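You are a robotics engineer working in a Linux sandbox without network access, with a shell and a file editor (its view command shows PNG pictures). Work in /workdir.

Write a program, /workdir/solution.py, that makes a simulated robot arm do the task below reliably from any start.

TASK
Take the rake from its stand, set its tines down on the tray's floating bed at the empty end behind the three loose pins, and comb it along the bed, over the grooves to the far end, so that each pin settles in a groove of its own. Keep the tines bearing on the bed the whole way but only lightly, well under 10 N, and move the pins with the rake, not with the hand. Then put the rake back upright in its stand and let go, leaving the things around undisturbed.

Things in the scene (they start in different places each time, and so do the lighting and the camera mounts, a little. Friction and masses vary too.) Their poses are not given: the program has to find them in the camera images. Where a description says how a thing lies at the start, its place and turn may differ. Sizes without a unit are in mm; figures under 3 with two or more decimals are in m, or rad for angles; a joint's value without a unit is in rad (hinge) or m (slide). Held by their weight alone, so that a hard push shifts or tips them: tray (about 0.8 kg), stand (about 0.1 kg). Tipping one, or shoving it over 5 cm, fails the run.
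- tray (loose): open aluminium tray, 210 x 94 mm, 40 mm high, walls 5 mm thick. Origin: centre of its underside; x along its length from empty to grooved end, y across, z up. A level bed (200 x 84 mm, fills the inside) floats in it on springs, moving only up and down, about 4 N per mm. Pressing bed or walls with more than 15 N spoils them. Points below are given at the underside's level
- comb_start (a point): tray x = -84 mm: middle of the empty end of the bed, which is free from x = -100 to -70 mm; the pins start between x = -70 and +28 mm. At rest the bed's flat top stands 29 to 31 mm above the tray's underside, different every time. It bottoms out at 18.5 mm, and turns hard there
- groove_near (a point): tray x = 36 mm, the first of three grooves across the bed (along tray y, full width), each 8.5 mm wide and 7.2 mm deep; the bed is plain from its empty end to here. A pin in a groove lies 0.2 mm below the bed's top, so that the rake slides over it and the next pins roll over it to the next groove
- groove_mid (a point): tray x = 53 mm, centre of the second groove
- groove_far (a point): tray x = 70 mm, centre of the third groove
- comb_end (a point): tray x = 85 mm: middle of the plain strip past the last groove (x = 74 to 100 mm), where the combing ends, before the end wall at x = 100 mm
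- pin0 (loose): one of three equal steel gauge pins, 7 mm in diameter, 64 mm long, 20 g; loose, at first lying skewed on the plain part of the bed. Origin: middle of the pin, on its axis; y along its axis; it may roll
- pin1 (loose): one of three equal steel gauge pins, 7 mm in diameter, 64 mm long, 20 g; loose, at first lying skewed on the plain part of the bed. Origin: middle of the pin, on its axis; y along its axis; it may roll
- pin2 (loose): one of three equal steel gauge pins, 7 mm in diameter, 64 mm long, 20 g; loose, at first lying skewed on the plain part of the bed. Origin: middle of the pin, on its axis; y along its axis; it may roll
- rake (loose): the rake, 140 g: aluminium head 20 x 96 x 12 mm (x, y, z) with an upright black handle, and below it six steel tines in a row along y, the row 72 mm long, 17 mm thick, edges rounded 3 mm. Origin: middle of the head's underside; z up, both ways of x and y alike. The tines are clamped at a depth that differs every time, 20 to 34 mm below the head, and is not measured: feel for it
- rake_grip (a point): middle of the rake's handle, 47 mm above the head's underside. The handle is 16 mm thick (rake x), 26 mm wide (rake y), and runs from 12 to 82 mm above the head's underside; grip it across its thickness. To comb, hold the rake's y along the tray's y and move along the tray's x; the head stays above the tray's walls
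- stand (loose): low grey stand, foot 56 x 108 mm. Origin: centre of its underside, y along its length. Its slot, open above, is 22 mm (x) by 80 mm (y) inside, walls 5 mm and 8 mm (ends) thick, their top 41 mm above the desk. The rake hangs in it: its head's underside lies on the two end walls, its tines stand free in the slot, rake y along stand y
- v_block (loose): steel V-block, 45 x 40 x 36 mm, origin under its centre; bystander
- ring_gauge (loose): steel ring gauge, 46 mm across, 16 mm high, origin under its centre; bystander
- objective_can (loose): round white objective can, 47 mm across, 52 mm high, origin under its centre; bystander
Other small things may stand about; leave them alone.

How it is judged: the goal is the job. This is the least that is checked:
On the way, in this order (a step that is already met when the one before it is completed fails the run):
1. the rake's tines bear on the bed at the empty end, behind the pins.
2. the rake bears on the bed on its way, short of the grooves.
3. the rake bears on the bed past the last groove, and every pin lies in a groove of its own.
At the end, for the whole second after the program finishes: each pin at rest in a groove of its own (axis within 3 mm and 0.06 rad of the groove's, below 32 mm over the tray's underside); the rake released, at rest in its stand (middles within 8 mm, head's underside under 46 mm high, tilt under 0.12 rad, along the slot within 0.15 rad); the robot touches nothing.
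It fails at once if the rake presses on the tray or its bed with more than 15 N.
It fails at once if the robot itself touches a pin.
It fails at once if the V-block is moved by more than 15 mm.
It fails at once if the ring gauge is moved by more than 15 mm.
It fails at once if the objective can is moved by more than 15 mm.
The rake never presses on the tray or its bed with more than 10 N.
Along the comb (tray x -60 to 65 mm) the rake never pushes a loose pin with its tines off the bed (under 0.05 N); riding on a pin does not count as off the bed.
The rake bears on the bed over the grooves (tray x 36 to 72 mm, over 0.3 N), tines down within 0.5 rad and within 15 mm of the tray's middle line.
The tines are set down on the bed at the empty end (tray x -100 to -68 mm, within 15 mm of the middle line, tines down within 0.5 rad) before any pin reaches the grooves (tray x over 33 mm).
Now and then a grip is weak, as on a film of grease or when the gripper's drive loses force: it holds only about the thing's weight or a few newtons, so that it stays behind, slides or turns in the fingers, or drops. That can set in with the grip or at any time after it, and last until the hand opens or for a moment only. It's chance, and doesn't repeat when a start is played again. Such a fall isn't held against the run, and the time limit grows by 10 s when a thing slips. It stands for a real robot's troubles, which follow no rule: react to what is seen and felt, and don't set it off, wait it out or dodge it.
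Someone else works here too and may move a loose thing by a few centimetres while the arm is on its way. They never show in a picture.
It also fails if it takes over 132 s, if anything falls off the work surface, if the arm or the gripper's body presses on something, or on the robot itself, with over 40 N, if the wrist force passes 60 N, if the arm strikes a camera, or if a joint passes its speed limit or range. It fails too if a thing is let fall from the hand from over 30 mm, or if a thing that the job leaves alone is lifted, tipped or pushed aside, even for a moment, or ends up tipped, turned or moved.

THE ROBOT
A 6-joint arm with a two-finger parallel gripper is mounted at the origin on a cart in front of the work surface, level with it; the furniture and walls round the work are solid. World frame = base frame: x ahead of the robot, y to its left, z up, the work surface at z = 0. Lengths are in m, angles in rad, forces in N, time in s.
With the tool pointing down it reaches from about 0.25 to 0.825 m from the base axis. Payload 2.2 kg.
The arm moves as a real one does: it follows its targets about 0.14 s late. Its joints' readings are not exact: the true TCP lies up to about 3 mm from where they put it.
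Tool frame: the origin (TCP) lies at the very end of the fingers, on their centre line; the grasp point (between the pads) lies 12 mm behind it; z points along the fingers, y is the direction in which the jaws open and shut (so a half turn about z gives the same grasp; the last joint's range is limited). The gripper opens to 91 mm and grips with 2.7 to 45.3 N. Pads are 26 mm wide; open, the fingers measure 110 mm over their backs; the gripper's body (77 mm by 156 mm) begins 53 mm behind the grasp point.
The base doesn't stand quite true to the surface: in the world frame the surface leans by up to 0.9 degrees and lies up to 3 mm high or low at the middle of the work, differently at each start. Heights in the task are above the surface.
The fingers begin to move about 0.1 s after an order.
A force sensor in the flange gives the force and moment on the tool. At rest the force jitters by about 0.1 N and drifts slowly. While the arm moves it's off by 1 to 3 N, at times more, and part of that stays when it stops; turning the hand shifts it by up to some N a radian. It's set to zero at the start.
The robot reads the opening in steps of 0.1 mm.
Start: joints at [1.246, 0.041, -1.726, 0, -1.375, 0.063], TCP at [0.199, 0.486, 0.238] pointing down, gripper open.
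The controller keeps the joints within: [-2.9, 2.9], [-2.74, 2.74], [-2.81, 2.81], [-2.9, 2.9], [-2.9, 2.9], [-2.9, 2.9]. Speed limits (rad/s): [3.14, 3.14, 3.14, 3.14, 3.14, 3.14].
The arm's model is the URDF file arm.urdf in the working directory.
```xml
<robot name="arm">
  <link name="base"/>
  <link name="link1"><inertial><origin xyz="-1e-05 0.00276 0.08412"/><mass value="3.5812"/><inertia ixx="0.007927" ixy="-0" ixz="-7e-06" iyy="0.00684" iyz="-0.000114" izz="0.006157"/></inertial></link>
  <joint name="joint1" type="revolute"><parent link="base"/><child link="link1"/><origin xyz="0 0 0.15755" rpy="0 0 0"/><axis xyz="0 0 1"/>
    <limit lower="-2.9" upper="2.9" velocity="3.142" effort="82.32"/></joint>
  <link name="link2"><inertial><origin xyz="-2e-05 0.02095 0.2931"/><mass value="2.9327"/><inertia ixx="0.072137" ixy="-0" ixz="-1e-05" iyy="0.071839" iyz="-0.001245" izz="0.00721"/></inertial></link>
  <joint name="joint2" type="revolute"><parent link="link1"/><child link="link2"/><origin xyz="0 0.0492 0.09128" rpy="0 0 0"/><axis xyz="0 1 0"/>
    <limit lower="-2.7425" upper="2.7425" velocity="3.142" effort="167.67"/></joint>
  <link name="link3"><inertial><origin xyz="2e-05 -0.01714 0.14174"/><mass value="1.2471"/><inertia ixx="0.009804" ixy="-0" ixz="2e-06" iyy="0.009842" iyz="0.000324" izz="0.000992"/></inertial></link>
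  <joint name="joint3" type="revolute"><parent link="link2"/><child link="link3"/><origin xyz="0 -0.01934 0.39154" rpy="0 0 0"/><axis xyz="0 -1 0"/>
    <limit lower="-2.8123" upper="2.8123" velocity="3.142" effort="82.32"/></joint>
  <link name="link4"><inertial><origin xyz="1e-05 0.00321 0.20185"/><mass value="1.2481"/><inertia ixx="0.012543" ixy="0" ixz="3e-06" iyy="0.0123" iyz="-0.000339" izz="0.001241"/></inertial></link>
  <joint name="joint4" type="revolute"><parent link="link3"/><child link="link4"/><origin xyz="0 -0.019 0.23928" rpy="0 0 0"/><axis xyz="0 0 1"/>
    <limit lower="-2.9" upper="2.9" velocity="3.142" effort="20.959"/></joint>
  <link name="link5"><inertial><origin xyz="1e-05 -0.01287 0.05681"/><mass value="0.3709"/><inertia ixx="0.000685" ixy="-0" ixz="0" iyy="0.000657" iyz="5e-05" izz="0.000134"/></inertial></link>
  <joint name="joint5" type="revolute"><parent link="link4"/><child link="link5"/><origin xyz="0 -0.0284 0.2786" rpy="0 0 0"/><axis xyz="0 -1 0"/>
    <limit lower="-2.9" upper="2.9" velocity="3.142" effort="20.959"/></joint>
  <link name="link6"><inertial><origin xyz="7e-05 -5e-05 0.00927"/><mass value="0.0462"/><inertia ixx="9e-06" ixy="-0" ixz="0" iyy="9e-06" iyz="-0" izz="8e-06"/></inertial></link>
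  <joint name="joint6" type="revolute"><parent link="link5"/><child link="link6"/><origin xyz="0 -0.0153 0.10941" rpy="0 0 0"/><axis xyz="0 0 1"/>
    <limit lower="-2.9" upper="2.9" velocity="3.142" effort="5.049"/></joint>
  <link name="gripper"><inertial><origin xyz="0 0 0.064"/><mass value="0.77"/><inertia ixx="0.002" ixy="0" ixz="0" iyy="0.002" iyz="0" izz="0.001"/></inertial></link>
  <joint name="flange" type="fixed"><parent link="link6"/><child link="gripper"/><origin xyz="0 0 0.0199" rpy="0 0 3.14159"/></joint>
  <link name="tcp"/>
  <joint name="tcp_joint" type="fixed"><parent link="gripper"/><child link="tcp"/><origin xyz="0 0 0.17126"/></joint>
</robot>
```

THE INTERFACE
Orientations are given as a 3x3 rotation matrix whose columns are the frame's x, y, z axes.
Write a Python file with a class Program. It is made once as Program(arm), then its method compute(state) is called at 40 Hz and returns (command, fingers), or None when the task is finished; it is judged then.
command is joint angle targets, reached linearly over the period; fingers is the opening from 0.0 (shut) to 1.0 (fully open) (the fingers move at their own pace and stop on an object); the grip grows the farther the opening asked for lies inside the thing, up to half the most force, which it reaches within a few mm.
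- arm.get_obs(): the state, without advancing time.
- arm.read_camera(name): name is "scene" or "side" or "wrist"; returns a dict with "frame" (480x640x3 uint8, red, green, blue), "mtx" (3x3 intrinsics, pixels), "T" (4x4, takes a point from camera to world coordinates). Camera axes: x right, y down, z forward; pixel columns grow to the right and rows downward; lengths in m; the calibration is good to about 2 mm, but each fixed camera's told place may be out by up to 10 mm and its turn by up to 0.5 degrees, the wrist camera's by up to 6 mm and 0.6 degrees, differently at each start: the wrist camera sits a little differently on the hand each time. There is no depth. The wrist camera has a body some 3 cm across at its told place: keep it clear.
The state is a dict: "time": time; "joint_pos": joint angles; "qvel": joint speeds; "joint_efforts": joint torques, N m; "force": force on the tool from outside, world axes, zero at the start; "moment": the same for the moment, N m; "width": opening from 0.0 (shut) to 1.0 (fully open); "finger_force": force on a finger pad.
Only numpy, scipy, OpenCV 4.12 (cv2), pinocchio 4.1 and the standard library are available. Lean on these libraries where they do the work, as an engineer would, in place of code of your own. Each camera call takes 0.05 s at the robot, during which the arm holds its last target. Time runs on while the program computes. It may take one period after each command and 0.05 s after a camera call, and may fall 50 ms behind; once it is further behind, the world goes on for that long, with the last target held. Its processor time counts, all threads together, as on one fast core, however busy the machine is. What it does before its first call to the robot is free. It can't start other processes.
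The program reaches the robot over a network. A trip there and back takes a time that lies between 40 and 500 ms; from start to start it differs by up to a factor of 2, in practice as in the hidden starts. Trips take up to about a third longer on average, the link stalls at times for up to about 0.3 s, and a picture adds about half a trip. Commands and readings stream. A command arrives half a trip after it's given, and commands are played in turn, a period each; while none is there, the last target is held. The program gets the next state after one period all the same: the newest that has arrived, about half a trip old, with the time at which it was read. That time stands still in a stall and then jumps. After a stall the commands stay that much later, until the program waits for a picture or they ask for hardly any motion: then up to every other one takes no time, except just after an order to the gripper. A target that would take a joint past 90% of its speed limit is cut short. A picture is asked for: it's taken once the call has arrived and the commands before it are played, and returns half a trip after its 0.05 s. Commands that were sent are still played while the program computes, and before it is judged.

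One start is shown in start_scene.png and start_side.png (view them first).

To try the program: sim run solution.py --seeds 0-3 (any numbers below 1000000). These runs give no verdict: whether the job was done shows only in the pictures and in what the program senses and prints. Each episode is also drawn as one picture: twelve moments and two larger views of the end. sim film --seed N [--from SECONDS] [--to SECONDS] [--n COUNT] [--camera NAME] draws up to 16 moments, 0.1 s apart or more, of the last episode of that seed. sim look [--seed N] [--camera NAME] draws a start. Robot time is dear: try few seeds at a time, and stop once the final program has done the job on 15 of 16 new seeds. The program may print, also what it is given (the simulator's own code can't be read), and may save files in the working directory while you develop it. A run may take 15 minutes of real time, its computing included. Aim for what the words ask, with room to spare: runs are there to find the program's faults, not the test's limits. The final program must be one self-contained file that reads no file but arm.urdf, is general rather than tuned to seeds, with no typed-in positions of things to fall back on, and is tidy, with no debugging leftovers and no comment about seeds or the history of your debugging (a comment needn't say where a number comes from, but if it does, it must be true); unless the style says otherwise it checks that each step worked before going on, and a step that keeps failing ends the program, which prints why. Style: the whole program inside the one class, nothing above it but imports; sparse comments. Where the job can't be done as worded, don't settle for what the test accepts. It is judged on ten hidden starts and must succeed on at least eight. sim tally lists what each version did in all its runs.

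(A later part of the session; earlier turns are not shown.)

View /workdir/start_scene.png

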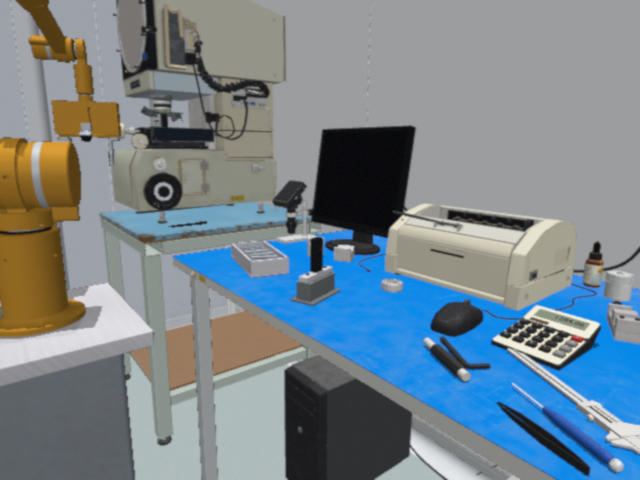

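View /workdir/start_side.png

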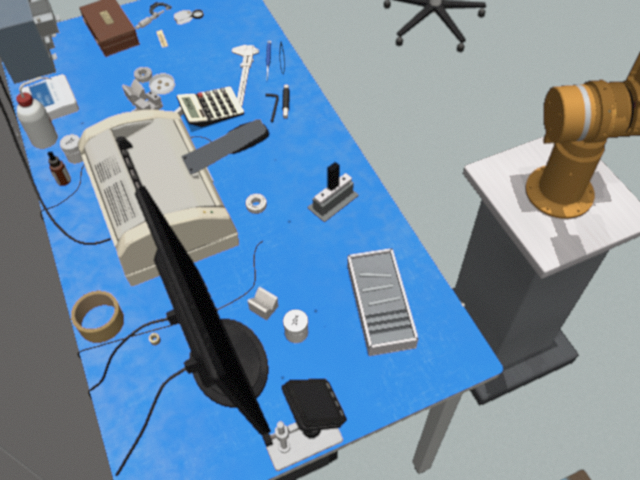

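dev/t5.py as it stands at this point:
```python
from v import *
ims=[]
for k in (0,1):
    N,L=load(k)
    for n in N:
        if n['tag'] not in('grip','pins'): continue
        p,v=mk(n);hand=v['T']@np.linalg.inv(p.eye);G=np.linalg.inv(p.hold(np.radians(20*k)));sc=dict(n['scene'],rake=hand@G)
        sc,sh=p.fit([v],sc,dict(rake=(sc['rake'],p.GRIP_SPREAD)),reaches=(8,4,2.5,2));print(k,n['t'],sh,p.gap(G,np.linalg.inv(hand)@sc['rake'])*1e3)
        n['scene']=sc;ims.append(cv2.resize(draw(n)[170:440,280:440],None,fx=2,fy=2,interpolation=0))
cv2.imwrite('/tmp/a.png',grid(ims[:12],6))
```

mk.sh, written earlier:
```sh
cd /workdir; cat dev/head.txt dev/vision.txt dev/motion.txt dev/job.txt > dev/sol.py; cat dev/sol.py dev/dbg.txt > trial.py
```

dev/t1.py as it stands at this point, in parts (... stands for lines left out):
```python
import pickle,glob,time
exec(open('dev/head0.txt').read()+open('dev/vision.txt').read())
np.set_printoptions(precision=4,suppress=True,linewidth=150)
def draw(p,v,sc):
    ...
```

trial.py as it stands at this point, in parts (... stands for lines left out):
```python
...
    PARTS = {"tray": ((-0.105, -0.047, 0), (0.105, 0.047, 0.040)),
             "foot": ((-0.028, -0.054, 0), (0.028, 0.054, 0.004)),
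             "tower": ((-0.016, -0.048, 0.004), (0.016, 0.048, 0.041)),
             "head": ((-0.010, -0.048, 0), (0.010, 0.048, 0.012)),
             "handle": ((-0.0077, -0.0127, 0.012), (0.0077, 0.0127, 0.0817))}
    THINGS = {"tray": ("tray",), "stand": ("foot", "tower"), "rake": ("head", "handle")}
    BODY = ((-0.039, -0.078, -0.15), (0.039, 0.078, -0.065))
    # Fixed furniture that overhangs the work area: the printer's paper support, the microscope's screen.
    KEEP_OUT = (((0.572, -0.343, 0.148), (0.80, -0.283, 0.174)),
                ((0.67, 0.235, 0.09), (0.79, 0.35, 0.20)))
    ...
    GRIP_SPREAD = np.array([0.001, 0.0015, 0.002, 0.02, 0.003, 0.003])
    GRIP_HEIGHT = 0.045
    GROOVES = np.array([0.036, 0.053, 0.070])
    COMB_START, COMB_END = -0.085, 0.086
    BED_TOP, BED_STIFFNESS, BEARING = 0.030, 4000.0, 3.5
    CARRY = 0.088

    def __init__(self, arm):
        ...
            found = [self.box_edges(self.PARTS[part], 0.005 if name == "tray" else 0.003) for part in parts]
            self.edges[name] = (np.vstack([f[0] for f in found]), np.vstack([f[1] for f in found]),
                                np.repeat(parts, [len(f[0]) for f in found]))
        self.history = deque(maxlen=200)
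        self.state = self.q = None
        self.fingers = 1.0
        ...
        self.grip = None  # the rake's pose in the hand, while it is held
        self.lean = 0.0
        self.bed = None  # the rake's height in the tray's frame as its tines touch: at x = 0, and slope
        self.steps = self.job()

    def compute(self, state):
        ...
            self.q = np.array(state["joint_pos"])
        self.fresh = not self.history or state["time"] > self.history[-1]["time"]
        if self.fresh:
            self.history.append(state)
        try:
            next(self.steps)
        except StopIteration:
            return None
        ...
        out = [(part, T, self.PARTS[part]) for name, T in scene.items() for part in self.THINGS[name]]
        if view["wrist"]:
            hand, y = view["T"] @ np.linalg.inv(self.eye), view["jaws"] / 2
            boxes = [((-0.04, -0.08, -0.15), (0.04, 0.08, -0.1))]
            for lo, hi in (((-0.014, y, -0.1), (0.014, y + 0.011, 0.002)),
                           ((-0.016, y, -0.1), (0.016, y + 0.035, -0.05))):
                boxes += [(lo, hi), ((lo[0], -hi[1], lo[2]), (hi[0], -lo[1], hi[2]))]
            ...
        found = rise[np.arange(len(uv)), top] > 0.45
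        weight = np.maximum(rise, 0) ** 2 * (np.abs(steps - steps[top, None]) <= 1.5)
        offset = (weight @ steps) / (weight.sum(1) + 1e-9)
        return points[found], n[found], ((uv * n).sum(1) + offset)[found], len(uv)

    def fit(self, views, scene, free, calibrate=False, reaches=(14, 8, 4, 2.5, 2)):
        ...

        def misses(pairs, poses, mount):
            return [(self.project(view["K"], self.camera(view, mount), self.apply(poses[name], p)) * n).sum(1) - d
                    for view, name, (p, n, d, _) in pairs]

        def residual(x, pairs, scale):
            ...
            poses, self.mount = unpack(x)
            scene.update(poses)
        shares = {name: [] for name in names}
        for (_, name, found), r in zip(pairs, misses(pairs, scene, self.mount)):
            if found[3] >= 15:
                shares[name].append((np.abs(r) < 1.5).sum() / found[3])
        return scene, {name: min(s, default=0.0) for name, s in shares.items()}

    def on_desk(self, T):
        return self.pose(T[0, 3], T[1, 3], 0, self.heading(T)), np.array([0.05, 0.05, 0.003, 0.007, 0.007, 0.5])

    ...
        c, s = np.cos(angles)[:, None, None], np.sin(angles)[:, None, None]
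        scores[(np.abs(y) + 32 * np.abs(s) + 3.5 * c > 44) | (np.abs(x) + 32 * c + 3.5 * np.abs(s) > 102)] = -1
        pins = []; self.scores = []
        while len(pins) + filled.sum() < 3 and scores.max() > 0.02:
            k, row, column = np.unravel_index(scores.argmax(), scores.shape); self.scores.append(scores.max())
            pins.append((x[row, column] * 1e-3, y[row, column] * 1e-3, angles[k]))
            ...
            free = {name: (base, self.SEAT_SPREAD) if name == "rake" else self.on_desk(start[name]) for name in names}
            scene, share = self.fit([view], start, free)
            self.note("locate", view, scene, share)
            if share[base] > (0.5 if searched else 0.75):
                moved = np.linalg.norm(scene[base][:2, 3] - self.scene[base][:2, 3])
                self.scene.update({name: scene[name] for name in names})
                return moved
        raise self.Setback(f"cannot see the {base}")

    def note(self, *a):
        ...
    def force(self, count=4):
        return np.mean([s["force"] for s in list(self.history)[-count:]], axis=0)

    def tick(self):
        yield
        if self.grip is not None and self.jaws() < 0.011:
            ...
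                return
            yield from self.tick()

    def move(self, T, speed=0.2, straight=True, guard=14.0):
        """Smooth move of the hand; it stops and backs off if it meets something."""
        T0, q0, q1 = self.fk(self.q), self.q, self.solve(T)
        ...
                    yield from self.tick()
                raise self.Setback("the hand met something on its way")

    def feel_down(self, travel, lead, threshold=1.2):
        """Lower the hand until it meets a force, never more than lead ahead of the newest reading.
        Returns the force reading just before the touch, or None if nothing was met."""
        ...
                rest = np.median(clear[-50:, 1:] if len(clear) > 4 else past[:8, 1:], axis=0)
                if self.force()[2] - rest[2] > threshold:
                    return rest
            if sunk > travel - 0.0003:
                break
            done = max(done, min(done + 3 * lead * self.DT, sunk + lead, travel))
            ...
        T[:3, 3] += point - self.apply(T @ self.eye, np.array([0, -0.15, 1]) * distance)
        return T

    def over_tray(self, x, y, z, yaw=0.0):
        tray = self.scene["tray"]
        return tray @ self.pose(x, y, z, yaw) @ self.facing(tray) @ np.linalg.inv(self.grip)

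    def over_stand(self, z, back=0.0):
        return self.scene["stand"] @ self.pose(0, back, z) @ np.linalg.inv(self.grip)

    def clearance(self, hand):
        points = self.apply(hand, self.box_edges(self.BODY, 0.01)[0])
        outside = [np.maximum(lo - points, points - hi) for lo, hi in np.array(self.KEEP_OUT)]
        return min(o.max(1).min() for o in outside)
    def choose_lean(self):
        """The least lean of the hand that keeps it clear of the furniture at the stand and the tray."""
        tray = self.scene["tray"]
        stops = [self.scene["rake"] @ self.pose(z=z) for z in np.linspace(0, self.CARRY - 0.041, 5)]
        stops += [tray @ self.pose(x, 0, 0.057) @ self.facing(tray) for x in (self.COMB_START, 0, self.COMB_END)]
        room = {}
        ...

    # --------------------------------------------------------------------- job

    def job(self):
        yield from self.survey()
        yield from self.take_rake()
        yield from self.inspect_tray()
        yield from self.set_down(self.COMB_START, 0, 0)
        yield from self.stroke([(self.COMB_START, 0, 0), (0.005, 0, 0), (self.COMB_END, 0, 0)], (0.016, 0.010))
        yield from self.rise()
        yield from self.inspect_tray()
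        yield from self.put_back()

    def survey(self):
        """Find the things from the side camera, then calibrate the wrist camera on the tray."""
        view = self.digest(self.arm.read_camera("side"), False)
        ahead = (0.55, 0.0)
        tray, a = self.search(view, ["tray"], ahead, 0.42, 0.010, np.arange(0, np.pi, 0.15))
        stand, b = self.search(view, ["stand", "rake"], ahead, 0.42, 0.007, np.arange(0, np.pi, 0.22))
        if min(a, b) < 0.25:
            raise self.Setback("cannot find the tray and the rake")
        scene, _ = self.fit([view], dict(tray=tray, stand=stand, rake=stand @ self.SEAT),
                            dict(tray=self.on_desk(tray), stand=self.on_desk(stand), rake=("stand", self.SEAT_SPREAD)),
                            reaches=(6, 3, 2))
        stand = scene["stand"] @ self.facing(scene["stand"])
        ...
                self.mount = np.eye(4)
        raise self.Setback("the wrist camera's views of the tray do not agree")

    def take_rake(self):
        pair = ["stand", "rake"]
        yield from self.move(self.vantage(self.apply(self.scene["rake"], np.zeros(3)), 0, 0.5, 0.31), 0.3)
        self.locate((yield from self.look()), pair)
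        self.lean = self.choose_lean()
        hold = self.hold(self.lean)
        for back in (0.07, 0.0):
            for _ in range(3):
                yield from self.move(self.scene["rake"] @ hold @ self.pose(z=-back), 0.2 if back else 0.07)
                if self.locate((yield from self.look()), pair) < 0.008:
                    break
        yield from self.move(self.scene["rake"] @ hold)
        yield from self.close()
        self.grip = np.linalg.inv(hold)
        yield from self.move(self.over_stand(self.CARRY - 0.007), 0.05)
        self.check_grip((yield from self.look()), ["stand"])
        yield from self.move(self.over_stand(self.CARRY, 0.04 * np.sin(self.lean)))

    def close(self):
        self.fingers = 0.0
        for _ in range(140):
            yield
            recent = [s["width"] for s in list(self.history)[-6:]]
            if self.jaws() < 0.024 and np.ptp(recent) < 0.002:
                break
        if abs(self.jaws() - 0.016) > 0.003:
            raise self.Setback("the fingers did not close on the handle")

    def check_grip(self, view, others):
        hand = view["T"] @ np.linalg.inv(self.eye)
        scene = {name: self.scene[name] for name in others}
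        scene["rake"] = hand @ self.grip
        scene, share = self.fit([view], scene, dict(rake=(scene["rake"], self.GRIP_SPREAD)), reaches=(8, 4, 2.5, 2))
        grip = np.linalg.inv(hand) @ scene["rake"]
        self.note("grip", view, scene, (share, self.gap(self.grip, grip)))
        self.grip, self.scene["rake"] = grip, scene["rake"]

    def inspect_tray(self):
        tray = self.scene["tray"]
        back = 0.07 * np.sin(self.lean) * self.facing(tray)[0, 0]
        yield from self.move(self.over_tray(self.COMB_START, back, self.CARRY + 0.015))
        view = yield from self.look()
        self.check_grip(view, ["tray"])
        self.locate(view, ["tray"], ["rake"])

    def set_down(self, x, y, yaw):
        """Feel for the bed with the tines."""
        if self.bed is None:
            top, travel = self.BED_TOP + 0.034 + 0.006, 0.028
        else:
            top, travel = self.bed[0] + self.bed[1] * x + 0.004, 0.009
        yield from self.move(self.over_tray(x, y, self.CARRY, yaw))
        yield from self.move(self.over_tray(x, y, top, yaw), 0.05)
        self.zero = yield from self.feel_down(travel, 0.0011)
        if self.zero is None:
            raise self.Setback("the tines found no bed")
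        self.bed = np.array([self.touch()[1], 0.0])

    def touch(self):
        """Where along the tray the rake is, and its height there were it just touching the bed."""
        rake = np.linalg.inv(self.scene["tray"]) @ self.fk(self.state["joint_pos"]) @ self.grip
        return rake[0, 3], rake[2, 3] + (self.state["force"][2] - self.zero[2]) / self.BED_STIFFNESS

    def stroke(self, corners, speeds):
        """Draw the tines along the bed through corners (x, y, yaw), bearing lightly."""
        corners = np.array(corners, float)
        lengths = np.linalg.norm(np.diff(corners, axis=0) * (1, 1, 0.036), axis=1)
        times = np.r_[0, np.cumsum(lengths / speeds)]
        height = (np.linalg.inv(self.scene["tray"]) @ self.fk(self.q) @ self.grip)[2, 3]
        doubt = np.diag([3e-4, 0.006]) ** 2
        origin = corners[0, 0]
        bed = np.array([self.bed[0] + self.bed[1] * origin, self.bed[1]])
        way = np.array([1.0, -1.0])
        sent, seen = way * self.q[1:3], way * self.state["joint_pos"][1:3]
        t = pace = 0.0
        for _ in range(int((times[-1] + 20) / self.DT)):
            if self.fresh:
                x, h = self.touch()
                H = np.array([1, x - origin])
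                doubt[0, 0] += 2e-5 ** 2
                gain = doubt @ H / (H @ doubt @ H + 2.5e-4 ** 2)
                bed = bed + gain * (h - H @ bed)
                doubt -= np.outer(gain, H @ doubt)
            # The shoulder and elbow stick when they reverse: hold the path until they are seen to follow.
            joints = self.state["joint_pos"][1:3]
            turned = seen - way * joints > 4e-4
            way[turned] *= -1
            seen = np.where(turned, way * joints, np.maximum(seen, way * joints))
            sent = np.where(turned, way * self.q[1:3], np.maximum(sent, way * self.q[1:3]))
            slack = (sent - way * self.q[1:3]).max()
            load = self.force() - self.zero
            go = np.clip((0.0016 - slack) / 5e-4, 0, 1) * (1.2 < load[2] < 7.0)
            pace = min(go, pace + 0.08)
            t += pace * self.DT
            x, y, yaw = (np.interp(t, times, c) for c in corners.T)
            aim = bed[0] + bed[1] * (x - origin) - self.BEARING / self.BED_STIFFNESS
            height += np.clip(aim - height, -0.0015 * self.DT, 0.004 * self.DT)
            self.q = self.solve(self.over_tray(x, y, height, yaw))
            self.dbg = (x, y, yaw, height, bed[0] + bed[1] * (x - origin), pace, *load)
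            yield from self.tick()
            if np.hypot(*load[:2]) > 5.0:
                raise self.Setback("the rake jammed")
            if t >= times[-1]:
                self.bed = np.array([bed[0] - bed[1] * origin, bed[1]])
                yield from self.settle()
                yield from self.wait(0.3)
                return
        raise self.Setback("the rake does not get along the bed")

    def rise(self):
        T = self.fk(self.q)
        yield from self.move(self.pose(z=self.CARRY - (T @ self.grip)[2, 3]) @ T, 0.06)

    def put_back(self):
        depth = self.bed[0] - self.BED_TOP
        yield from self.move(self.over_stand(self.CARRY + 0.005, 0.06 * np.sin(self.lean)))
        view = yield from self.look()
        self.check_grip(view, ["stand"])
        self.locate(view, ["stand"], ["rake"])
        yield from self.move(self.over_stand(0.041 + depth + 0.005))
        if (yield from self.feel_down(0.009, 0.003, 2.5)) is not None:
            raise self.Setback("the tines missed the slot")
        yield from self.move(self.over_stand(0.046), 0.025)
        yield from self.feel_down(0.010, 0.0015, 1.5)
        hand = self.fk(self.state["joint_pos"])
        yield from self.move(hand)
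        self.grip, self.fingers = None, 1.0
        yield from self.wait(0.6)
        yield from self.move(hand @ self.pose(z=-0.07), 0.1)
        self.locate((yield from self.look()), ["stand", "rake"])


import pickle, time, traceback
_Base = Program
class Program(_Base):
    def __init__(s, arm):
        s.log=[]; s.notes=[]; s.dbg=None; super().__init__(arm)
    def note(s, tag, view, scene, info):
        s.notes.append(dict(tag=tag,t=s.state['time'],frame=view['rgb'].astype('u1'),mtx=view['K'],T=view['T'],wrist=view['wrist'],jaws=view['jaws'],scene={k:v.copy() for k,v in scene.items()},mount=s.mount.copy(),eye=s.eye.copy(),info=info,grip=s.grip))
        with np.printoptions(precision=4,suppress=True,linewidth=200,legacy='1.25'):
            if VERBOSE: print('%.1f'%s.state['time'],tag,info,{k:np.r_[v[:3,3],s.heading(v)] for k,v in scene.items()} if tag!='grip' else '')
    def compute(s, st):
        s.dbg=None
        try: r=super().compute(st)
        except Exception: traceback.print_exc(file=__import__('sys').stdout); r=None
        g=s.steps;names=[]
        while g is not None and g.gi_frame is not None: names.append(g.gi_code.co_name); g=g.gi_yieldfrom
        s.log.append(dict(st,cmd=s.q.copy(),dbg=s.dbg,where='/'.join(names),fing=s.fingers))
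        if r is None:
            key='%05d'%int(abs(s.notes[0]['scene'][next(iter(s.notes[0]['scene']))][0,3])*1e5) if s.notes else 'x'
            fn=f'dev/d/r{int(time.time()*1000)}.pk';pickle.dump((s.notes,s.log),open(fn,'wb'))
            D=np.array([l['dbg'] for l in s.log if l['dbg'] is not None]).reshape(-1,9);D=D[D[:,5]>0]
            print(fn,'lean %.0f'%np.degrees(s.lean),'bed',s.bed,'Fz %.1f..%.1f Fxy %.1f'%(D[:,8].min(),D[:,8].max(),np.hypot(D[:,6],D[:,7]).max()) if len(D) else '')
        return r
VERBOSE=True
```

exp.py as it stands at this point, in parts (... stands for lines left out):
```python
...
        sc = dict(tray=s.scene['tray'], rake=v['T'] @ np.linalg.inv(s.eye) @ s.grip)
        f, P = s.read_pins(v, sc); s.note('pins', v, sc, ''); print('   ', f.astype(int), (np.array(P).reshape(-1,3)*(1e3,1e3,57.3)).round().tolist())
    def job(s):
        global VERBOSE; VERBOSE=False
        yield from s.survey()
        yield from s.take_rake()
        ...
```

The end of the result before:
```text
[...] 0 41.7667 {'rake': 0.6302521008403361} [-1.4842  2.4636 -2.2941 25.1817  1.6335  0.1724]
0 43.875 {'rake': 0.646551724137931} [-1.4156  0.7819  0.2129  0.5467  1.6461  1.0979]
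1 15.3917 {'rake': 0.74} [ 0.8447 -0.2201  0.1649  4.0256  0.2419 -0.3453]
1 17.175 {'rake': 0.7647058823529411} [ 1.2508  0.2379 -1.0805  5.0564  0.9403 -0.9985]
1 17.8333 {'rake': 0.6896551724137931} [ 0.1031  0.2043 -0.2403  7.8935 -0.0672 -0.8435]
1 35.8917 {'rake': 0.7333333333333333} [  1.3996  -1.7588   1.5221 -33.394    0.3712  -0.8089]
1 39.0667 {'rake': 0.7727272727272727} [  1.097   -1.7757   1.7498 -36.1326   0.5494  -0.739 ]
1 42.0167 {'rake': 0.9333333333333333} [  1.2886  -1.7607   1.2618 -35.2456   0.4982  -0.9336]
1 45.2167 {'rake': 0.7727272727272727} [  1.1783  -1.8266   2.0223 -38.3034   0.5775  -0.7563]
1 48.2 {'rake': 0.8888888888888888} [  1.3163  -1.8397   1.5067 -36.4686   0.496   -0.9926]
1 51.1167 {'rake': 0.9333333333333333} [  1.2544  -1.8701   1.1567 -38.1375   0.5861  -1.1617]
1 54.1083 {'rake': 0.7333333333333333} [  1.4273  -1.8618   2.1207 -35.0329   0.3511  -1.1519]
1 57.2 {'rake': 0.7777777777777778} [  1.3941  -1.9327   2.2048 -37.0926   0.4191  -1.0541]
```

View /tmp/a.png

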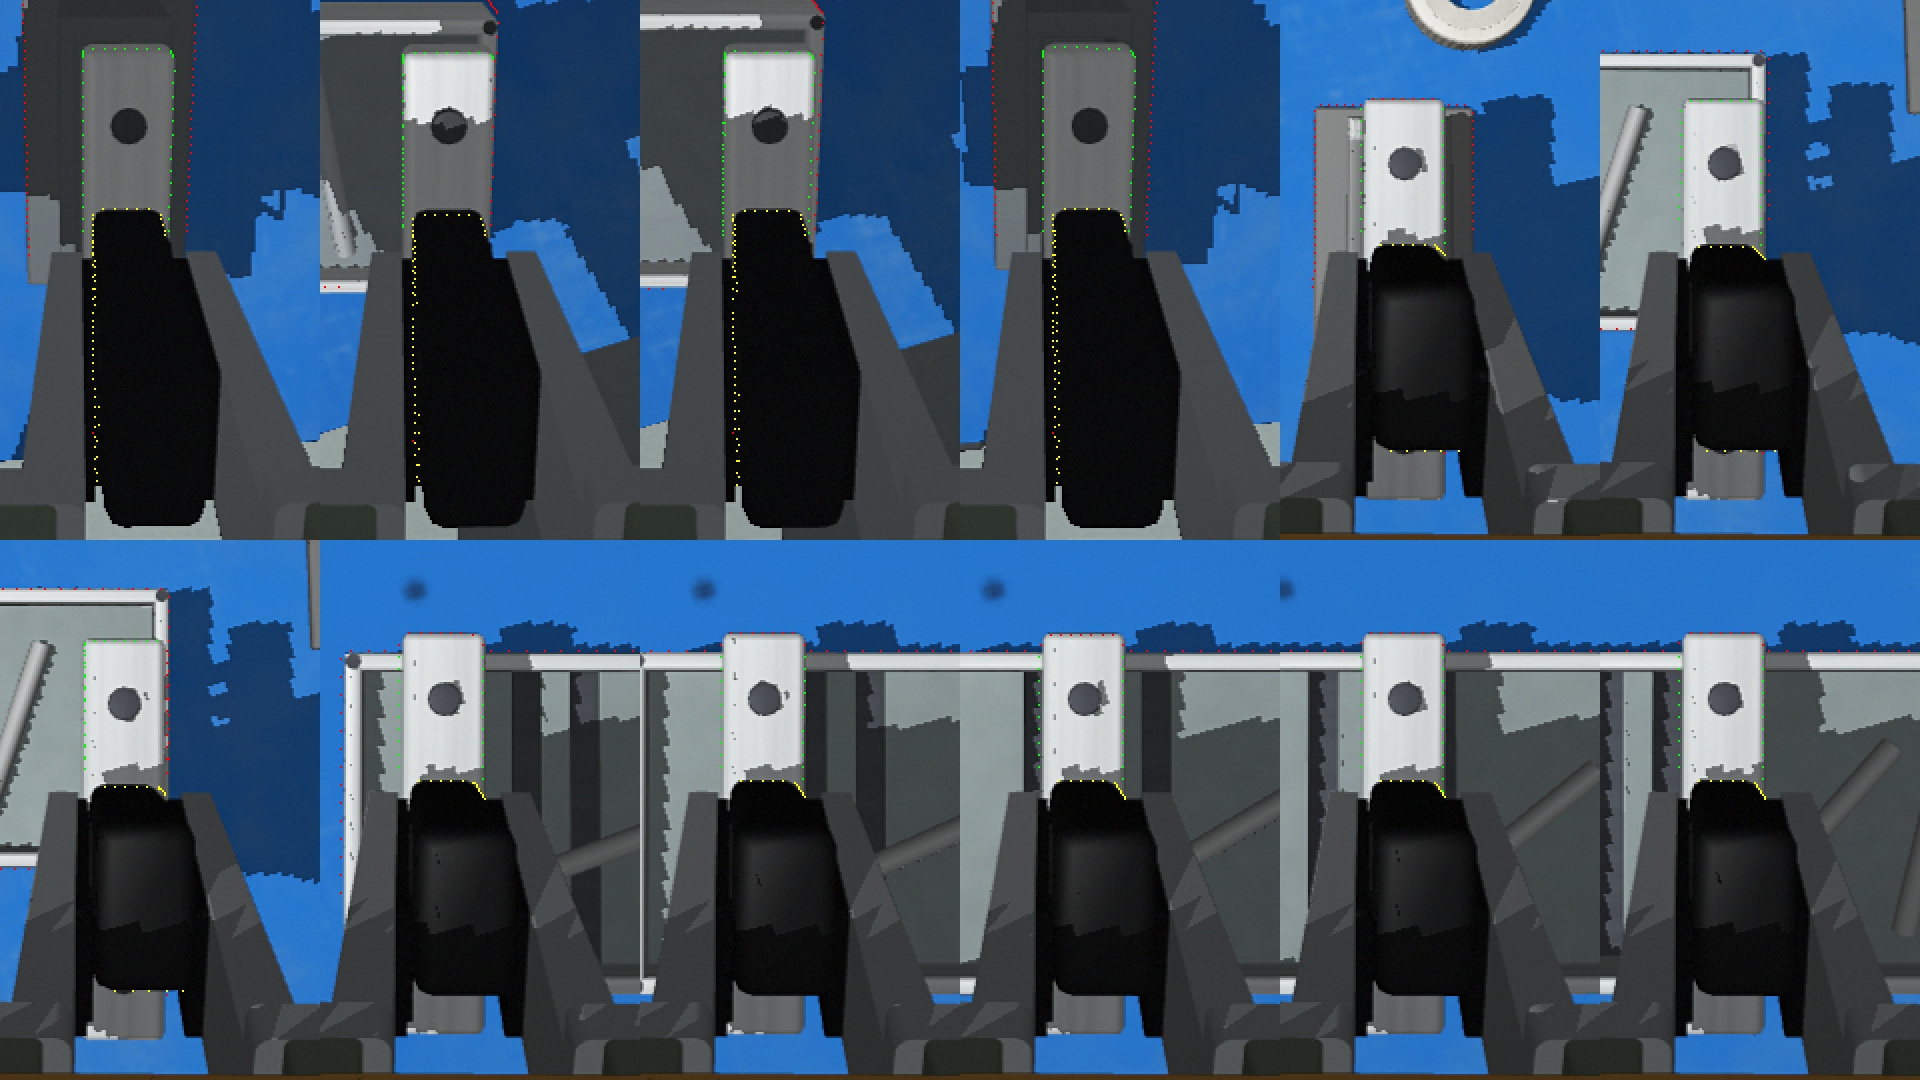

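```bash
cd /workdir; python - <<'E'
s=open('dev/vision.txt').read()
s=s.replace("(0.04, 0.08, -0.1))]","(0.04, 0.08, -0.112))]").replace("((-0.014, y, -0.1), (0.014, y + 0.011, 0.002))","((-0.012, y - 0.0015, -0.1), (0.014, y + 0.011, 0.002))")
s=s.replace("return points[found], n[found], ((uv * n).sum(1) + offset)[found], len(uv)",
'''telling = kind == "lit" if name == "rake" else kind != ""
        return points[found], n[found], ((uv * n).sum(1) + offset)[found], telling[found], telling.sum()''')
s=s.replace("for view, name, (p, n, d, _) in pairs]","for view, name, (p, n, d, *_) in pairs]")
s=s.replace('''        for (_, name, found), r in zip(pairs, misses(pairs, scene, self.mount)):
            if found[3] >= 15:
                shares[name].append((np.abs(r) < 1.5).sum() / found[3])
''','''        for (_, name, (*_, telling, count)), r in zip(pairs, misses(pairs, scene, self.mount)):
            if count >= 6:
                shares[name].append((np.abs(r[telling]) < 2).sum() / count)
''')
s=s.replace('''    def on_desk(self''','''    def fit_rake(self, view, scene, guesses, spread):
        """Best fit of the rake, started from the likeliest of many guesses; and its share."""
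        def support(T):
            found = self.match(view, dict(scene, rake=T), "rake", 4.5)
            return found[3].sum() / (found[4] + 4) + 0.003 * len(found[0])

        fits = [self.fit([view], dict(scene, rake=T), dict(rake=(T, spread)), reaches=(8, 4, 2.5))
                for T in sorted(guesses, key=support)[-4:]]
        scene, share = max(fits, key=lambda f: support(f[0]["rake"]) + f[1]["rake"])
        return scene["rake"], share["rake"]

    def on_desk(self''')
s=s.replace("scores.max() > 0.02","scores.max() > 0.055")
open('dev/vision.txt','w').write(s)

s=open('dev/head.txt').read()
s=s.replace('''    BODY = ((-0.039, -0.078, -0.15), (0.039, 0.078, -0.065))
''','''    HAND = (((-0.039, -0.078, -0.15), (0.039, 0.078, -0.065)),
            ((-0.013, -0.020, -0.065), (0.013, 0.020, 0.0)),
            ((0.066, -0.026, -0.169), (0.100, 0.009, -0.135)))
''')
s=s.replace('"head": ((-0.010, -0.048, 0), (0.010, 0.048, 0.012))','"head": ((-0.0098, -0.0478, 0.0002), (0.0098, 0.0478, 0.012))')
s=s.replace("CARRY = 0.088","CARRY = 0.095").replace("0.030, 4000.0, 3.5","0.030, 4000.0, 3.2").replace("-0.085, 0.086","-0.085, 0.085")
s=s.replace('''        self.history = deque''','''        self.hand_points = np.vstack([self.box_edges(box, 0.01)[0] for box in self.HAND])
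        self.history = deque''')
s=s.replace('''        self.steps = self.job()''','''        self.zero = np.zeros(3)  # the force reading with the rake hanging free
        self.suspect = self.combed = False
        self.way = np.ones(2)  # the direction in which the shoulder and the elbow last moved
        self.seen = self.sent = np.full(2, -np.inf)
        self.fresh = True
        self.steps = self.job()''')
s=s.replace('''            self.history.append(state)
''','''            self.history.append(state)
        self.follow_reversals()
''')
open('dev/head.txt','w').write(s)

s=open('dev/motion.txt').read()
s=s.replace("if share[base] > (0.5 if searched else 0.75):","if share[base] > (0.5 if searched else 0.75) and share.get(\"rake\", 1) > 0.4:")
s=s.replace('raise self.Setback(f"cannot see the {base}")','raise self.Setback(f"cannot see the {\' with the \'.join(names)}")')
s=s.replace('''    def tick(self):''','''    def follow_reversals(self):
        joints = np.asarray(self.state["joint_pos"][1:3])
        turned = self.seen - self.way * joints > 4e-4
        self.way[turned] *= -1
        self.seen = np.where(turned, self.way * joints, np.maximum(self.seen, self.way * joints))
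        self.sent = np.where(turned, self.way * self.q[1:3], np.maximum(self.sent, self.way * self.q[1:3]))

    def tick(self):''')
a=s.index("    def move(self");b=s.index("    def feel_down")
s=s[:a]+'''    def move(self, T, speed=0.2, straight=True):
        """Smooth move of the hand, bowed towards the robot if furniture is in the way. It backs off from a bump."""
        T0, q0, q1 = self.fk(self.q), self.q, self.solve(T)
        way, rest, trail = self.gap(T0, T), self.force(), []
        length, turn = np.linalg.norm(way[:3]), np.linalg.norm(way[3:])

        def along(u, bow):
            return self.pose(x=-bow * np.sin(np.pi * u)) @ T0 @ self.shift(u * way)

        bow = 0.0 if length < 0.11 else max((0.0, 0.03, 0.06), key=lambda bow: min(
            0.012, *(self.clearance(along(u, bow)) for u in np.linspace(0.05, 0.95, 12))))
        seconds = max(length / speed, 2.4 * np.sqrt(length * 0.2 / max(speed, 0.2)), np.abs(q1 - q0).max(), 0.3)
        count = int(seconds / self.DT)
        for u in np.arange(1, count + 1) / count:
            u = u ** 3 * (10 - 15 * u + 6 * u * u)
            trail.append(self.q)
            self.q = self.solve(along(u, bow)) if straight else q0 + u * (q1 - q0)
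            yield from self.tick()
            if np.linalg.norm(self.force() - rest) > 12 + 12 * turn:
                for self.q in trail[:-40:-1]:
                    yield from self.tick()
                raise self.Setback("the hand met something on its way")

'''+s[b:]
a=s.index("    def over_tray");b=s.index("    def over_stand")
s=s[:a]+'''    def over_tray(self, x, y, z, tilt=0.0):
        """The hand that holds the rake at a point of the tray, tilted about the tip of one end tine."""
        tray, tip = self.scene["tray"], self.pose(0, -0.033 * np.sign(tilt), -0.024)
        rake = tray @ self.pose(x, y, z) @ tip @ self.pose(rx=tilt) @ np.linalg.inv(tip) @ self.facing(tray)
        return rake @ np.linalg.inv(self.grip)

'''+s[b:]
s=s.replace("self.apply(hand, self.box_edges(self.BODY, 0.01)[0])","self.apply(hand, self.hand_points)")
s=s.replace('''        stops = [self.scene["rake"] @ self.pose(z=z) for z in np.linspace(0, self.CARRY - 0.041, 5)]''','''        stops = [self.scene["stand"] @ self.pose(z=z) for z in np.linspace(0.041, 0.081, 5)]''')
s=s.replace('''            if sunk > travel''','''            if sunk > travel''')
open('dev/motion.txt','w').write(s)

s=open('dev/job.txt').read()
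a=s.index("    def job(self)");b=s.index("    def survey");c=s.index("    def take_rake")
s=s[:a]+'''    def job(self):
        yield from self.survey()
        for setbacks in range(7):
            try:
                if setbacks:
                    yield from self.recover()
                if self.grip is None:
                    yield from self.take_rake()
                if not self.combed and setbacks < 5:
                    yield from self.comb()
                yield from self.put_back()
                break
            except self.Setback as why:
                print(f"{self.state['time']:.1f} s: {why}")
        else:
            raise self.Setback("too many steps failed")
        if not self.combed:
            raise self.Setback("the rake is back, but not every pin lies in a groove")

'''+s[b:c]+'''    def take_rake(self):
        pair = ["stand", "rake"]
        yield from self.move(self.vantage(self.scene["rake"][:3, 3], 0, 0.5, 0.31), 0.3)
        self.locate((yield from self.look()), pair)
        self.lean = self.choose_lean()
        hold = self.hold(self.lean)
        for back in (0.07, 0.0):
            for _ in range(3):
                yield from self.move(self.scene["rake"] @ hold @ self.pose(z=-back), 0.2 if back else 0.07)
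                if self.locate((yield from self.look()), pair) < 0.008:
                    break
        yield from self.close_on_rake()
        yield from self.lift(0.040)
        yield from self.move(self.over_stand(0.081 + 0.014 * (self.lean < 0.5), 0.05 * np.sin(self.lean)))

    def close_on_rake(self):
        hold = self.hold(self.lean)
        yield from self.move(self.scene["rake"] @ hold, 0.05)
        self.fingers = 0.0
        for _ in range(140):
            yield
            if self.jaws() < 0.024 and np.ptp([s["width"] for s in list(self.history)[-6:]]) < 0.002:
                break
        if abs(self.jaws() - 0.016) > 0.003:
            raise self.Setback("the fingers did not close on the handle")
        self.grip, self.suspect = np.linalg.inv(hold), False

    def open_fingers(self, opening):
        self.grip, self.fingers = None, opening / self.OPENING
        for _ in range(80):
            yield
            if self.jaws() > opening - 0.004:
                return

    def weak(self):
        return self.suspect or self.state["finger_force"] < 14 or abs(self.jaws() - 0.016) > 0.0015

    def check_grip(self, view):
        """Measure the rake's pose in the hand; the grip is suspect if it has changed."""
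        hand = view["T"] @ np.linalg.inv(self.eye)
        scene = dict(self.scene, rake=hand @ self.grip)
        rake, share = self.fit_rake(view, scene, [scene["rake"]], self.GRIP_SPREAD)
        if share < 0.7:
            other = self.fit_rake(view, scene, self.slips(scene["rake"]), self.GRIP_SPREAD * (1, 2, 2, 2, 1, 1))
            rake, share = other if other[1] > share + 0.1 else (rake, share)
        change = self.gap(scene["rake"], rake)
        self.note("grip", view, dict(scene, rake=rake), (share, change))
        if share < 0.35:
            raise self.Setback("cannot see the rake in the hand")
        self.grip, self.scene["rake"] = np.linalg.inv(hand) @ rake, rake
        if np.linalg.norm(change[:3]) > 0.0045 or abs(change[3]) > 0.07:
            print(f"{self.state['time']:.1f} s: the rake has slipped in the fingers")
            self.suspect = True

    def slips(self, rake):
        pivot = self.pose(z=self.GRIP_HEIGHT)
        return [rake @ pivot @ self.pose(z=z, rx=turn) @ np.linalg.inv(pivot)
                for z, turn in product(np.arange(-0.045, 0.016, 0.005), np.arange(-0.4, 0.41, 0.08))]

    def regrip(self):
        """With the rake standing on something, open the fingers a little and take a fresh hold."""
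        self.check_grip((yield from self.look()))
        yield from self.open_fingers(0.032)
        view = yield from self.look()
        rake = self.scene["rake"]
        upright = self.pose(*rake[:3, 3], self.heading(rake))
        guesses = [upright @ self.pose(0, y, z) for y, z in product(np.arange(-3, 4) * 0.004, np.arange(-3, 4) * 0.004)]
        rake, share = self.fit_rake(view, self.scene, guesses, np.array([0.003, 0.003, 0.003, 0.01, 0.02, 0.03]))
        self.note("regrip", view, dict(self.scene, rake=rake), share)
        if share < 0.4:
            raise self.Setback("cannot see the rake between the fingers")
        self.scene["rake"] = self.pose(*rake[:3, 3], self.heading(rake))
        yield from self.close_on_rake()

    def lift(self, height):
        """Raise the rake from what it stands on, and see that it comes along."""
        for _ in range(3):
            if self.weak():
                yield from self.regrip()
            hand = self.fk(self.q)
            rake = hand @ self.grip
            yield from self.move(self.pose(z=height) @ hand, 0.05)
            self.check_grip((yield from self.look()))
            if not self.weak():
                return
            drop = self.scene["rake"][2, 3] - rake[2, 3]
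            if drop > 0.004:
                yield from self.move(self.pose(z=0.004) @ rake @ np.linalg.inv(self.grip), 0.05)
            yield from self.feel_down(0.008, 0.0012)
            self.suspect = True
        raise self.Setback("the fingers cannot hold the rake")

    def recover(self):
        if self.grip is not None and self.jaws() > 0.011:
            hand = self.fk(self.q)
            yield from self.move(self.pose(z=max(0.0, 0.085 - (hand @ self.grip)[2, 3])) @ hand, 0.05)
            self.check_grip((yield from self.look()))
            return
        yield from self.open_fingers(self.OPENING)
        yield from self.move(self.fk(self.q) @ self.pose(z=-0.06), 0.1)
        self.scene["rake"] = self.scene["stand"] @ self.SEAT

    def comb(self):
        passes = cleared = turned = 0
        while True:
            filled, pins = yield from self.inspect_tray()
            if passes and filled.all():
                self.combed = True
                return
            if passes == 2 or self.state["time"] > 108:
                return
            reach = [(x - 0.032 * np.cos(a) - 0.0035 * abs(np.sin(a)), x, y, a) for x, y, a in pins]
            rear = min(reach, default=(0.0,))
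            askew = [(x, y, a) for x, y, a in pins if x > 0.02 and (abs(a) < 0.9 or passes)]
            if rear[0] < -0.0775 and cleared < 2:
                cleared += 1
                yield from self.clear_empty_end(*rear[1:])
                continue
            start = np.clip((rear[0] - 0.1) / 2, -0.089, self.COMB_START)
            if askew and turned <= passes:
                if self.bed is None or cleared:
                    yield from self.set_down(start, 0, tight=rear[0] < -0.073)
                    yield from self.sweep([(start, 0), (start, 0)])
                    yield from self.lift(0.022)
                turned += 1
                yield from self.turn_pin(*max(askew))
                continue
            yield from self.set_down(start, 0, tight=rear[0] < -0.073)
            yield from self.sweep([(start, 0), (self.COMB_END, 0)])
            passes += 1
            yield from self.lift(0.022)

    def inspect_tray(self):
        back = 0.07 * np.sin(self.lean) * self.facing(self.scene["tray"])[0, 0]
        view = yield from self.hover(-0.005, back, self.CARRY + 0.005)
        filled, pins = self.read_pins(view, self.scene)
        self.note("pins", view, self.scene, (filled, self.contrast, self.scores, (np.array(pins).reshape(-1, 3) * (1e3, 1e3, 57.3)).round().tolist()))
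        return filled, pins

    def hover(self, x, y, z):
        yield from self.move(self.over_tray(x, y, z))
        view = yield from self.look()
        self.check_grip(view)
        self.locate(view, ["tray"], ["rake"])
        return view

    def clear_empty_end(self, x, y, angle):
        """Push a pin out of the empty end with one end tine of the tilted rake."""
        side = -np.sign(angle)
        run = 1 / np.tan(abs(angle))
        # The tine goes down as near the pin's rear end as the gap to the end wall allows.
        out = np.clip((x + 0.0775 - 0.0035 / abs(np.sin(angle))) / run + side * y - 0.003, -0.02, 0.024)
        tilt, y = -0.43 * side, side * (out - 0.033)
        yield from self.set_down(-0.089, y, tilt, tight=True)
        yield from self.sweep([(-0.089, y), (-0.066, y)], tilt)
        yield from self.move(self.pose(z=0.035) @ self.fk(self.q), 0.05)

    def turn_pin(self, x, y, angle):
        """Push a pin that lies along the tray back off the grooves by its far end, so that it swings round."""
        far_x, far_y = x + 0.032 * np.cos(angle), y + 0.032 * np.sin(angle)

        def swing(side):
            free = 2 * np.arctan(3.8 * np.tan((side * angle + 0.16) / 2))
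            return min(free, np.arcsin(np.clip((side * far_y + 0.045) / 0.064, -1, 1)))

        side = max((1, -1), key=swing)
        start = min((far_x + 0.0035 * abs(np.sin(angle)) + 0.1) / 2, 0.0895)
        stop = max(0.012, 0.064 * np.cos(swing(side)) - 0.03) + 0.0085
        yield from self.set_down(start, -0.003 * side, tight=True)
        yield from self.sweep([(start, -0.003 * side), (far_x + 0.007, -0.003 * side),
                               (far_x - 0.012, 0.0035 * side), (stop, 0.0035 * side)])
        yield from self.lift(0.022)

    def set_down(self, x, y, tilt=0.0, tight=False):
        """Feel for the bed with the tines; in a tight place, from above the walls."""
        highest = self.BED_TOP + 0.034 if self.bed is None else self.bed[0] + self.bed[1] * x
        lowest = self.BED_TOP + 0.020 if self.bed is None else highest
        top = highest + (0.012 if tight else 0.005)
        yield from self.hover(x, 0 if tilt else y, self.CARRY - 0.008)
        if tilt:
            yield from self.move(self.over_tray(x, y, self.CARRY, tilt))
        yield from self.move(self.over_tray(x, y, top, tilt), 0.05)
        self.zero = yield from self.feel_down(top - lowest + 0.006, 0.0012)
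        if self.zero is None:
            self.bed = None
            raise self.Setback("the tines found no bed")
        if self.touch(tilt)[2] > highest + 0.005:
            self.bed = None
            raise self.Setback("the tines came down on a pin or a wall")

    def touch(self, tilt):
        """Where in the tray the rake is, with the height it would have were it just touching the bed."""
        offset = self.fk(self.state["joint_pos"]) @ self.grip - self.over_tray(0, 0, 0, tilt) @ self.grip
        pressed = (self.state["force"][2] - self.zero[2]) / self.BED_STIFFNESS
        return offset[:3, 3] @ self.scene["tray"][:3, :3] + (0, 0, pressed)

    def sweep(self, corners, tilt=0.0):
        for _ in range(4):
            corners = yield from self.stroke(np.array(corners, float), tilt)
            if not corners:
                return
            if tilt:
                self.suspect = True
                return
            print(f"{self.state['time']:.1f} s: the grip is giving way")
            yield from self.regrip()
            corners.insert(0, self.touch(tilt)[:2])
        raise self.Setback("the fingers cannot hold the rake")

    def stroke(self, corners, tilt):
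        """Draw the tines along the bed, bearing lightly. Returns the corners left over if the grip gives way."""
        marks = np.r_[0, np.cumsum(np.linalg.norm(np.diff(corners, axis=0), axis=1) + 1e-6)]
        origin, _, first = self.touch(tilt)
        height = self.scene["tray"][:3, 2] @ ((self.fk(self.q) - self.over_tray(0, 0, 0, tilt)) @ self.grip)[:3, 3]
        bed, doubt = np.array([first, 0.0]), np.diag([3e-4, 0.006]) ** 2
        gone = pace = dwell = 0.0
        trail = []
        for _ in range(int((marks[-1] / 0.008 + 15) / self.DT)):
            at, _, level = self.touch(tilt)
            if self.fresh:  # Kalman filter on the bed's height and slope
                H = np.array([1, at - origin])
                doubt[0, 0] += 2e-5 ** 2
                gain = doubt @ H / (H @ doubt @ H + 2.5e-4 ** 2)
                bed = bed + gain * (level - H @ bed)
                doubt -= np.outer(gain, H @ doubt)
            if self.weak() or bed[0] + bed[1] * (at - origin) < first - 0.0028 - 0.012 * abs(at - origin):
                yield from self.settle()
                return list(corners[1:][marks[1:] >= gone])
            # The shoulder and elbow stick when they reverse: hold the path until they are seen to follow.
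            slack = (self.sent - self.way * self.q[1:3]).max()
            load = self.force() - self.zero
            pace = min(pace + 0.08, np.clip((0.0016 - slack) / 5e-4, 0, 1) * (1.2 < load[2] < 6.5))
            speed = np.interp(at, (-0.02, 0.0), (0.015, 0.010))
            gone = min(gone + pace * speed * self.DT, marks[-1])
            x, y = (np.interp(gone, marks, c) for c in corners.T)
            aim = bed[0] + bed[1] * (x - origin) - self.BEARING / self.BED_STIFFNESS
            height += np.clip(aim - height, -0.0015 * self.DT, 0.004 * self.DT)
            trail.append(self.q)
            self.q = self.solve(self.over_tray(x, y, height, tilt))
            self.dbg = (x, y, tilt, height, bed[0] + bed[1] * (x - origin), pace, *load)
            yield from self.tick()
            if np.hypot(*load[:2]) > 4.0:
                for self.q in trail[:-45:-3]:
                    yield from self.tick()
                raise self.Setback("the rake jammed")
            dwell += self.DT * (gone == marks[-1] and abs(at - x) < 0.001)
            if dwell > 0.5:
                self.bed = np.array([bed[0] - bed[1] * origin, bed[1] if marks[-1] > 0.05 else 0.0])
                if marks[-1] <= 0.05:
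                    self.bed[0] = bed[0]
                return []
        raise self.Setback("the rake does not get along the bed")

    def put_back(self):
        depth = 0.034 if self.bed is None else self.bed[0] - self.BED_TOP
        yield from self.move(self.over_stand(self.CARRY, 0.06 * np.sin(self.lean)))
        view = yield from self.look()
        self.check_grip(view)
        self.locate(view, ["stand"], ["rake"])
        yield from self.move(self.over_stand(0.041 + depth + 0.005))
        if (yield from self.feel_down(0.010, 0.0025, 2.5)) is not None:
            raise self.Setback("the tines missed the slot")
        yield from self.move(self.over_stand(0.046), 0.025)
        yield from self.feel_down(0.010, 0.0012)
        yield from self.move(self.fk(self.state["joint_pos"]))
        yield from self.open_fingers(0.06)
        yield from self.move(self.fk(self.q) @ self.pose(z=-0.07), 0.1)
        self.scene["rake"] = self.scene["stand"] @ self.SEAT
        self.locate((yield from self.look()), ["stand", "rake"])
'''
open('dev/job.txt','w').write(s)
s=open('dev/dbg.txt').read()
s=s.replace("if VERBOSE:","if VERBOSE or tag in ('pins','regrip'):").replace("if tag!='grip' else ''","if tag in ('locate','calib') else ''").replace("VERBOSE=True","VERBOSE=False")
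s=s.replace("print(fn,'lean","print(fn,'combed',s.combed,'minshare',{t:round(float(min([n['info'][0] if t=='grip' else min(n['info'].values()) for n in s.notes if n['tag']==t],default=-1)),2) for t in ('grip','locate','calib')},'lean")
s=s.replace("np.printoptions(precision=4","np.printoptions(precision=3")
open('dev/dbg.txt','w').write(s)
E
sed -i "s/p.gap(G,np/p.gap(G,np/" dev/t5.py; sh dev/mk.sh; OMP_NUM_THREADS=1 python dev/t5.py; sim run trial.py --seeds 3;  sim run trial.py --seeds 49
```

```text
0 14.3833 {'rake': 0.6818181818181818} [-1.0119 -0.255   0.4955 10.0346 -0.2384  0.8958]
0 16.8667 {'rake': 1.0} [-1.1244  1.8849 -0.7936 21.83   -0.7213  0.3542]
0 41.7667 {'rake': 1.0} [-1.317   1.7424 -0.8366 16.3208 -0.1407  0.1107]
0 43.875 {'rake': 0.6818181818181818} [-1.2384 -0.6085  0.8608  5.0959  0.1444  0.4308]
1 15.3917 {'rake': 0.7} [ 0.5651 -0.3538  0.3142  3.315  -0.1988 -0.6717]
1 17.175 {'rake': 1.0} [ 0.8984  0.0334 -0.6223  4.1933 -0.0831  1.1616]
1 17.8333 {'rake': 1.0} [ 0.9291  0.0116 -0.5416  4.2358 -0.1501  1.6454]
1 35.8917 {'rake': 0.9090909090909091} [  0.9423  -1.8405   1.1668 -23.185   -0.1992   1.0059]
1 39.0667 {'rake': 0.7272727272727273} [  0.8025  -1.9091   1.3572 -23.3504  -0.1544  -0.3883]
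1 42.0167 {'rake': 0.9090909090909091} [  0.9403  -1.8703   1.2405 -23.2731  -0.2022   1.0263]
1 45.2167 {'rake': 0.7272727272727273} [  0.7615  -1.9124   1.3252 -23.4459  -0.1678  -0.506 ]
1 48.2 {'rake': 0.9090909090909091} [  0.8763  -1.8484   1.1596 -23.3408  -0.2027   0.5264]
1 51.1167 {'rake': 0.9090909090909091} [  0.9196  -1.8822   1.2951 -23.1736  -0.1954   0.6532]
1 54.1083 {'rake': 1.0} [  0.8712  -1.7624   0.9616 -23.1865  -0.1852   0.6168]
1 57.2 {'rake': 1.0} [  0.804   -1.6234   0.5793 -23.082   -0.1738   0.313 ]
seed 3: ran (45.19 s, 2.41 s of it while the program computed)
  peaks (forces smoothed over 0.04 s; joint_speed as a share of its limit): {'wrist_N': 4.03, 'joint_speed': 0.6}
  printed:
    /workdir/trial.py:707: RuntimeWarning: divide by zero encountered in scalar divide
      run = 1 / np.tan(abs(angle))
    /workdir/trial.py:709: RuntimeWarning: divide by zero encountered in scalar divide
      out = np.clip((x + 0.0775 - 0.0035 / abs(np.sin(angle))) / run + side * y - 0.003, -0.02, 0.024)
    /workdir/trial.py:709: RuntimeWarning: invalid value encountered in scalar divide
      out = np.clip((x + 0.0775 - 0.0035 / abs(np.sin(angle))) / run + side * y - 0.003, -0.02, 0.024)
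    19.3 pins (array([False, False, False]), [-0.4740007, -0.50693893, -0.4994936], [0.14000003, 0.13685395, 0.12097754], [[-57.0, -38.0, 0.0], [45.0, 11.0, -6.0], [95.0, 11.0, -84.0]]) 
    19.3 s: a pose is out of reach
    21.7 pins (array([False, False, False]), [-0.4798751, -0.50772214, -0.49874377], [0.13654082, 0.1361503, 0.11469024], [[45.0, 11.0, -6.0], [-56.0, -38.0, 0.0], [96.0, 11.0, -87.0]]) 
    21.7 s: a pose is out of reach
    24.1 pins (array([False, False, False]), [-0.4864018, -0.5020964, -0.499403], [0.13644509, 0.13635042, 0.104399286], [[-56.0, -40.0, 0.0], [45.0, 11.0, -6.0], [38.0, -40.0, 0.0]]) 
    24.1 s: a pose is out of reach
    26.6 pins (array([False, False, False]), [-0.48364615, -0.50456214, -0.49766207], [0.13659176, 0.13624418, 0.110972606], [[45.0, 11.0, -6.0], [-56.0, -38.0, 0.0], [37.0, -40.0, 0.0]]) 
    26.6 s: a pose is out of reach
    29.0 pins (array([False, False, False]), [-0.48425984, -0.5020149, -0.49795198], [0.13679811, 0.1364404, 0.11348977], [[45.0, 11.0, -6.0], [-56.0, -39.0, 0.0], [96.0, 11.0, -87.0]]) 
    29.0 s: a pose is out of reach
    stopped: the rake is back, but not every pin lies in a groove
    dev/d/r1799219620988.pk combed False minshare {'grip': 1.0, 'locate': 0.88, 'calib': 1.0} lean 0 bed None 
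seed 3 drawn, picture: /workdir/pics/film_8_3.png
1 run
seed 49: ran (23.87 s, 2.67 s of it while the program computed)
  peaks (forces smoothed over 0.04 s; joint_speed as a share of its limit): {'wrist_N': 2.85, 'joint_speed': 0.59}
  printed:
    9.2 s: cannot see the stand with the rake
    11.3 s: cannot see the stand with the rake
    13.4 s: cannot see the stand with the rake
    15.5 s: cannot see the stand with the rake
    17.5 s: cannot see the stand with the rake
    19.5 s: cannot see the stand with the rake
    21.5 s: cannot see the stand with the rake
    stopped: too many steps failed
    dev/d/r1799219650499.pk combed False minshare {'grip': -1.0, 'locate': 0.0, 'calib': 1.0} lean 0 bed None 
seed 49 drawn, picture: /workdir/pics/film_9_49.png
1 run
```

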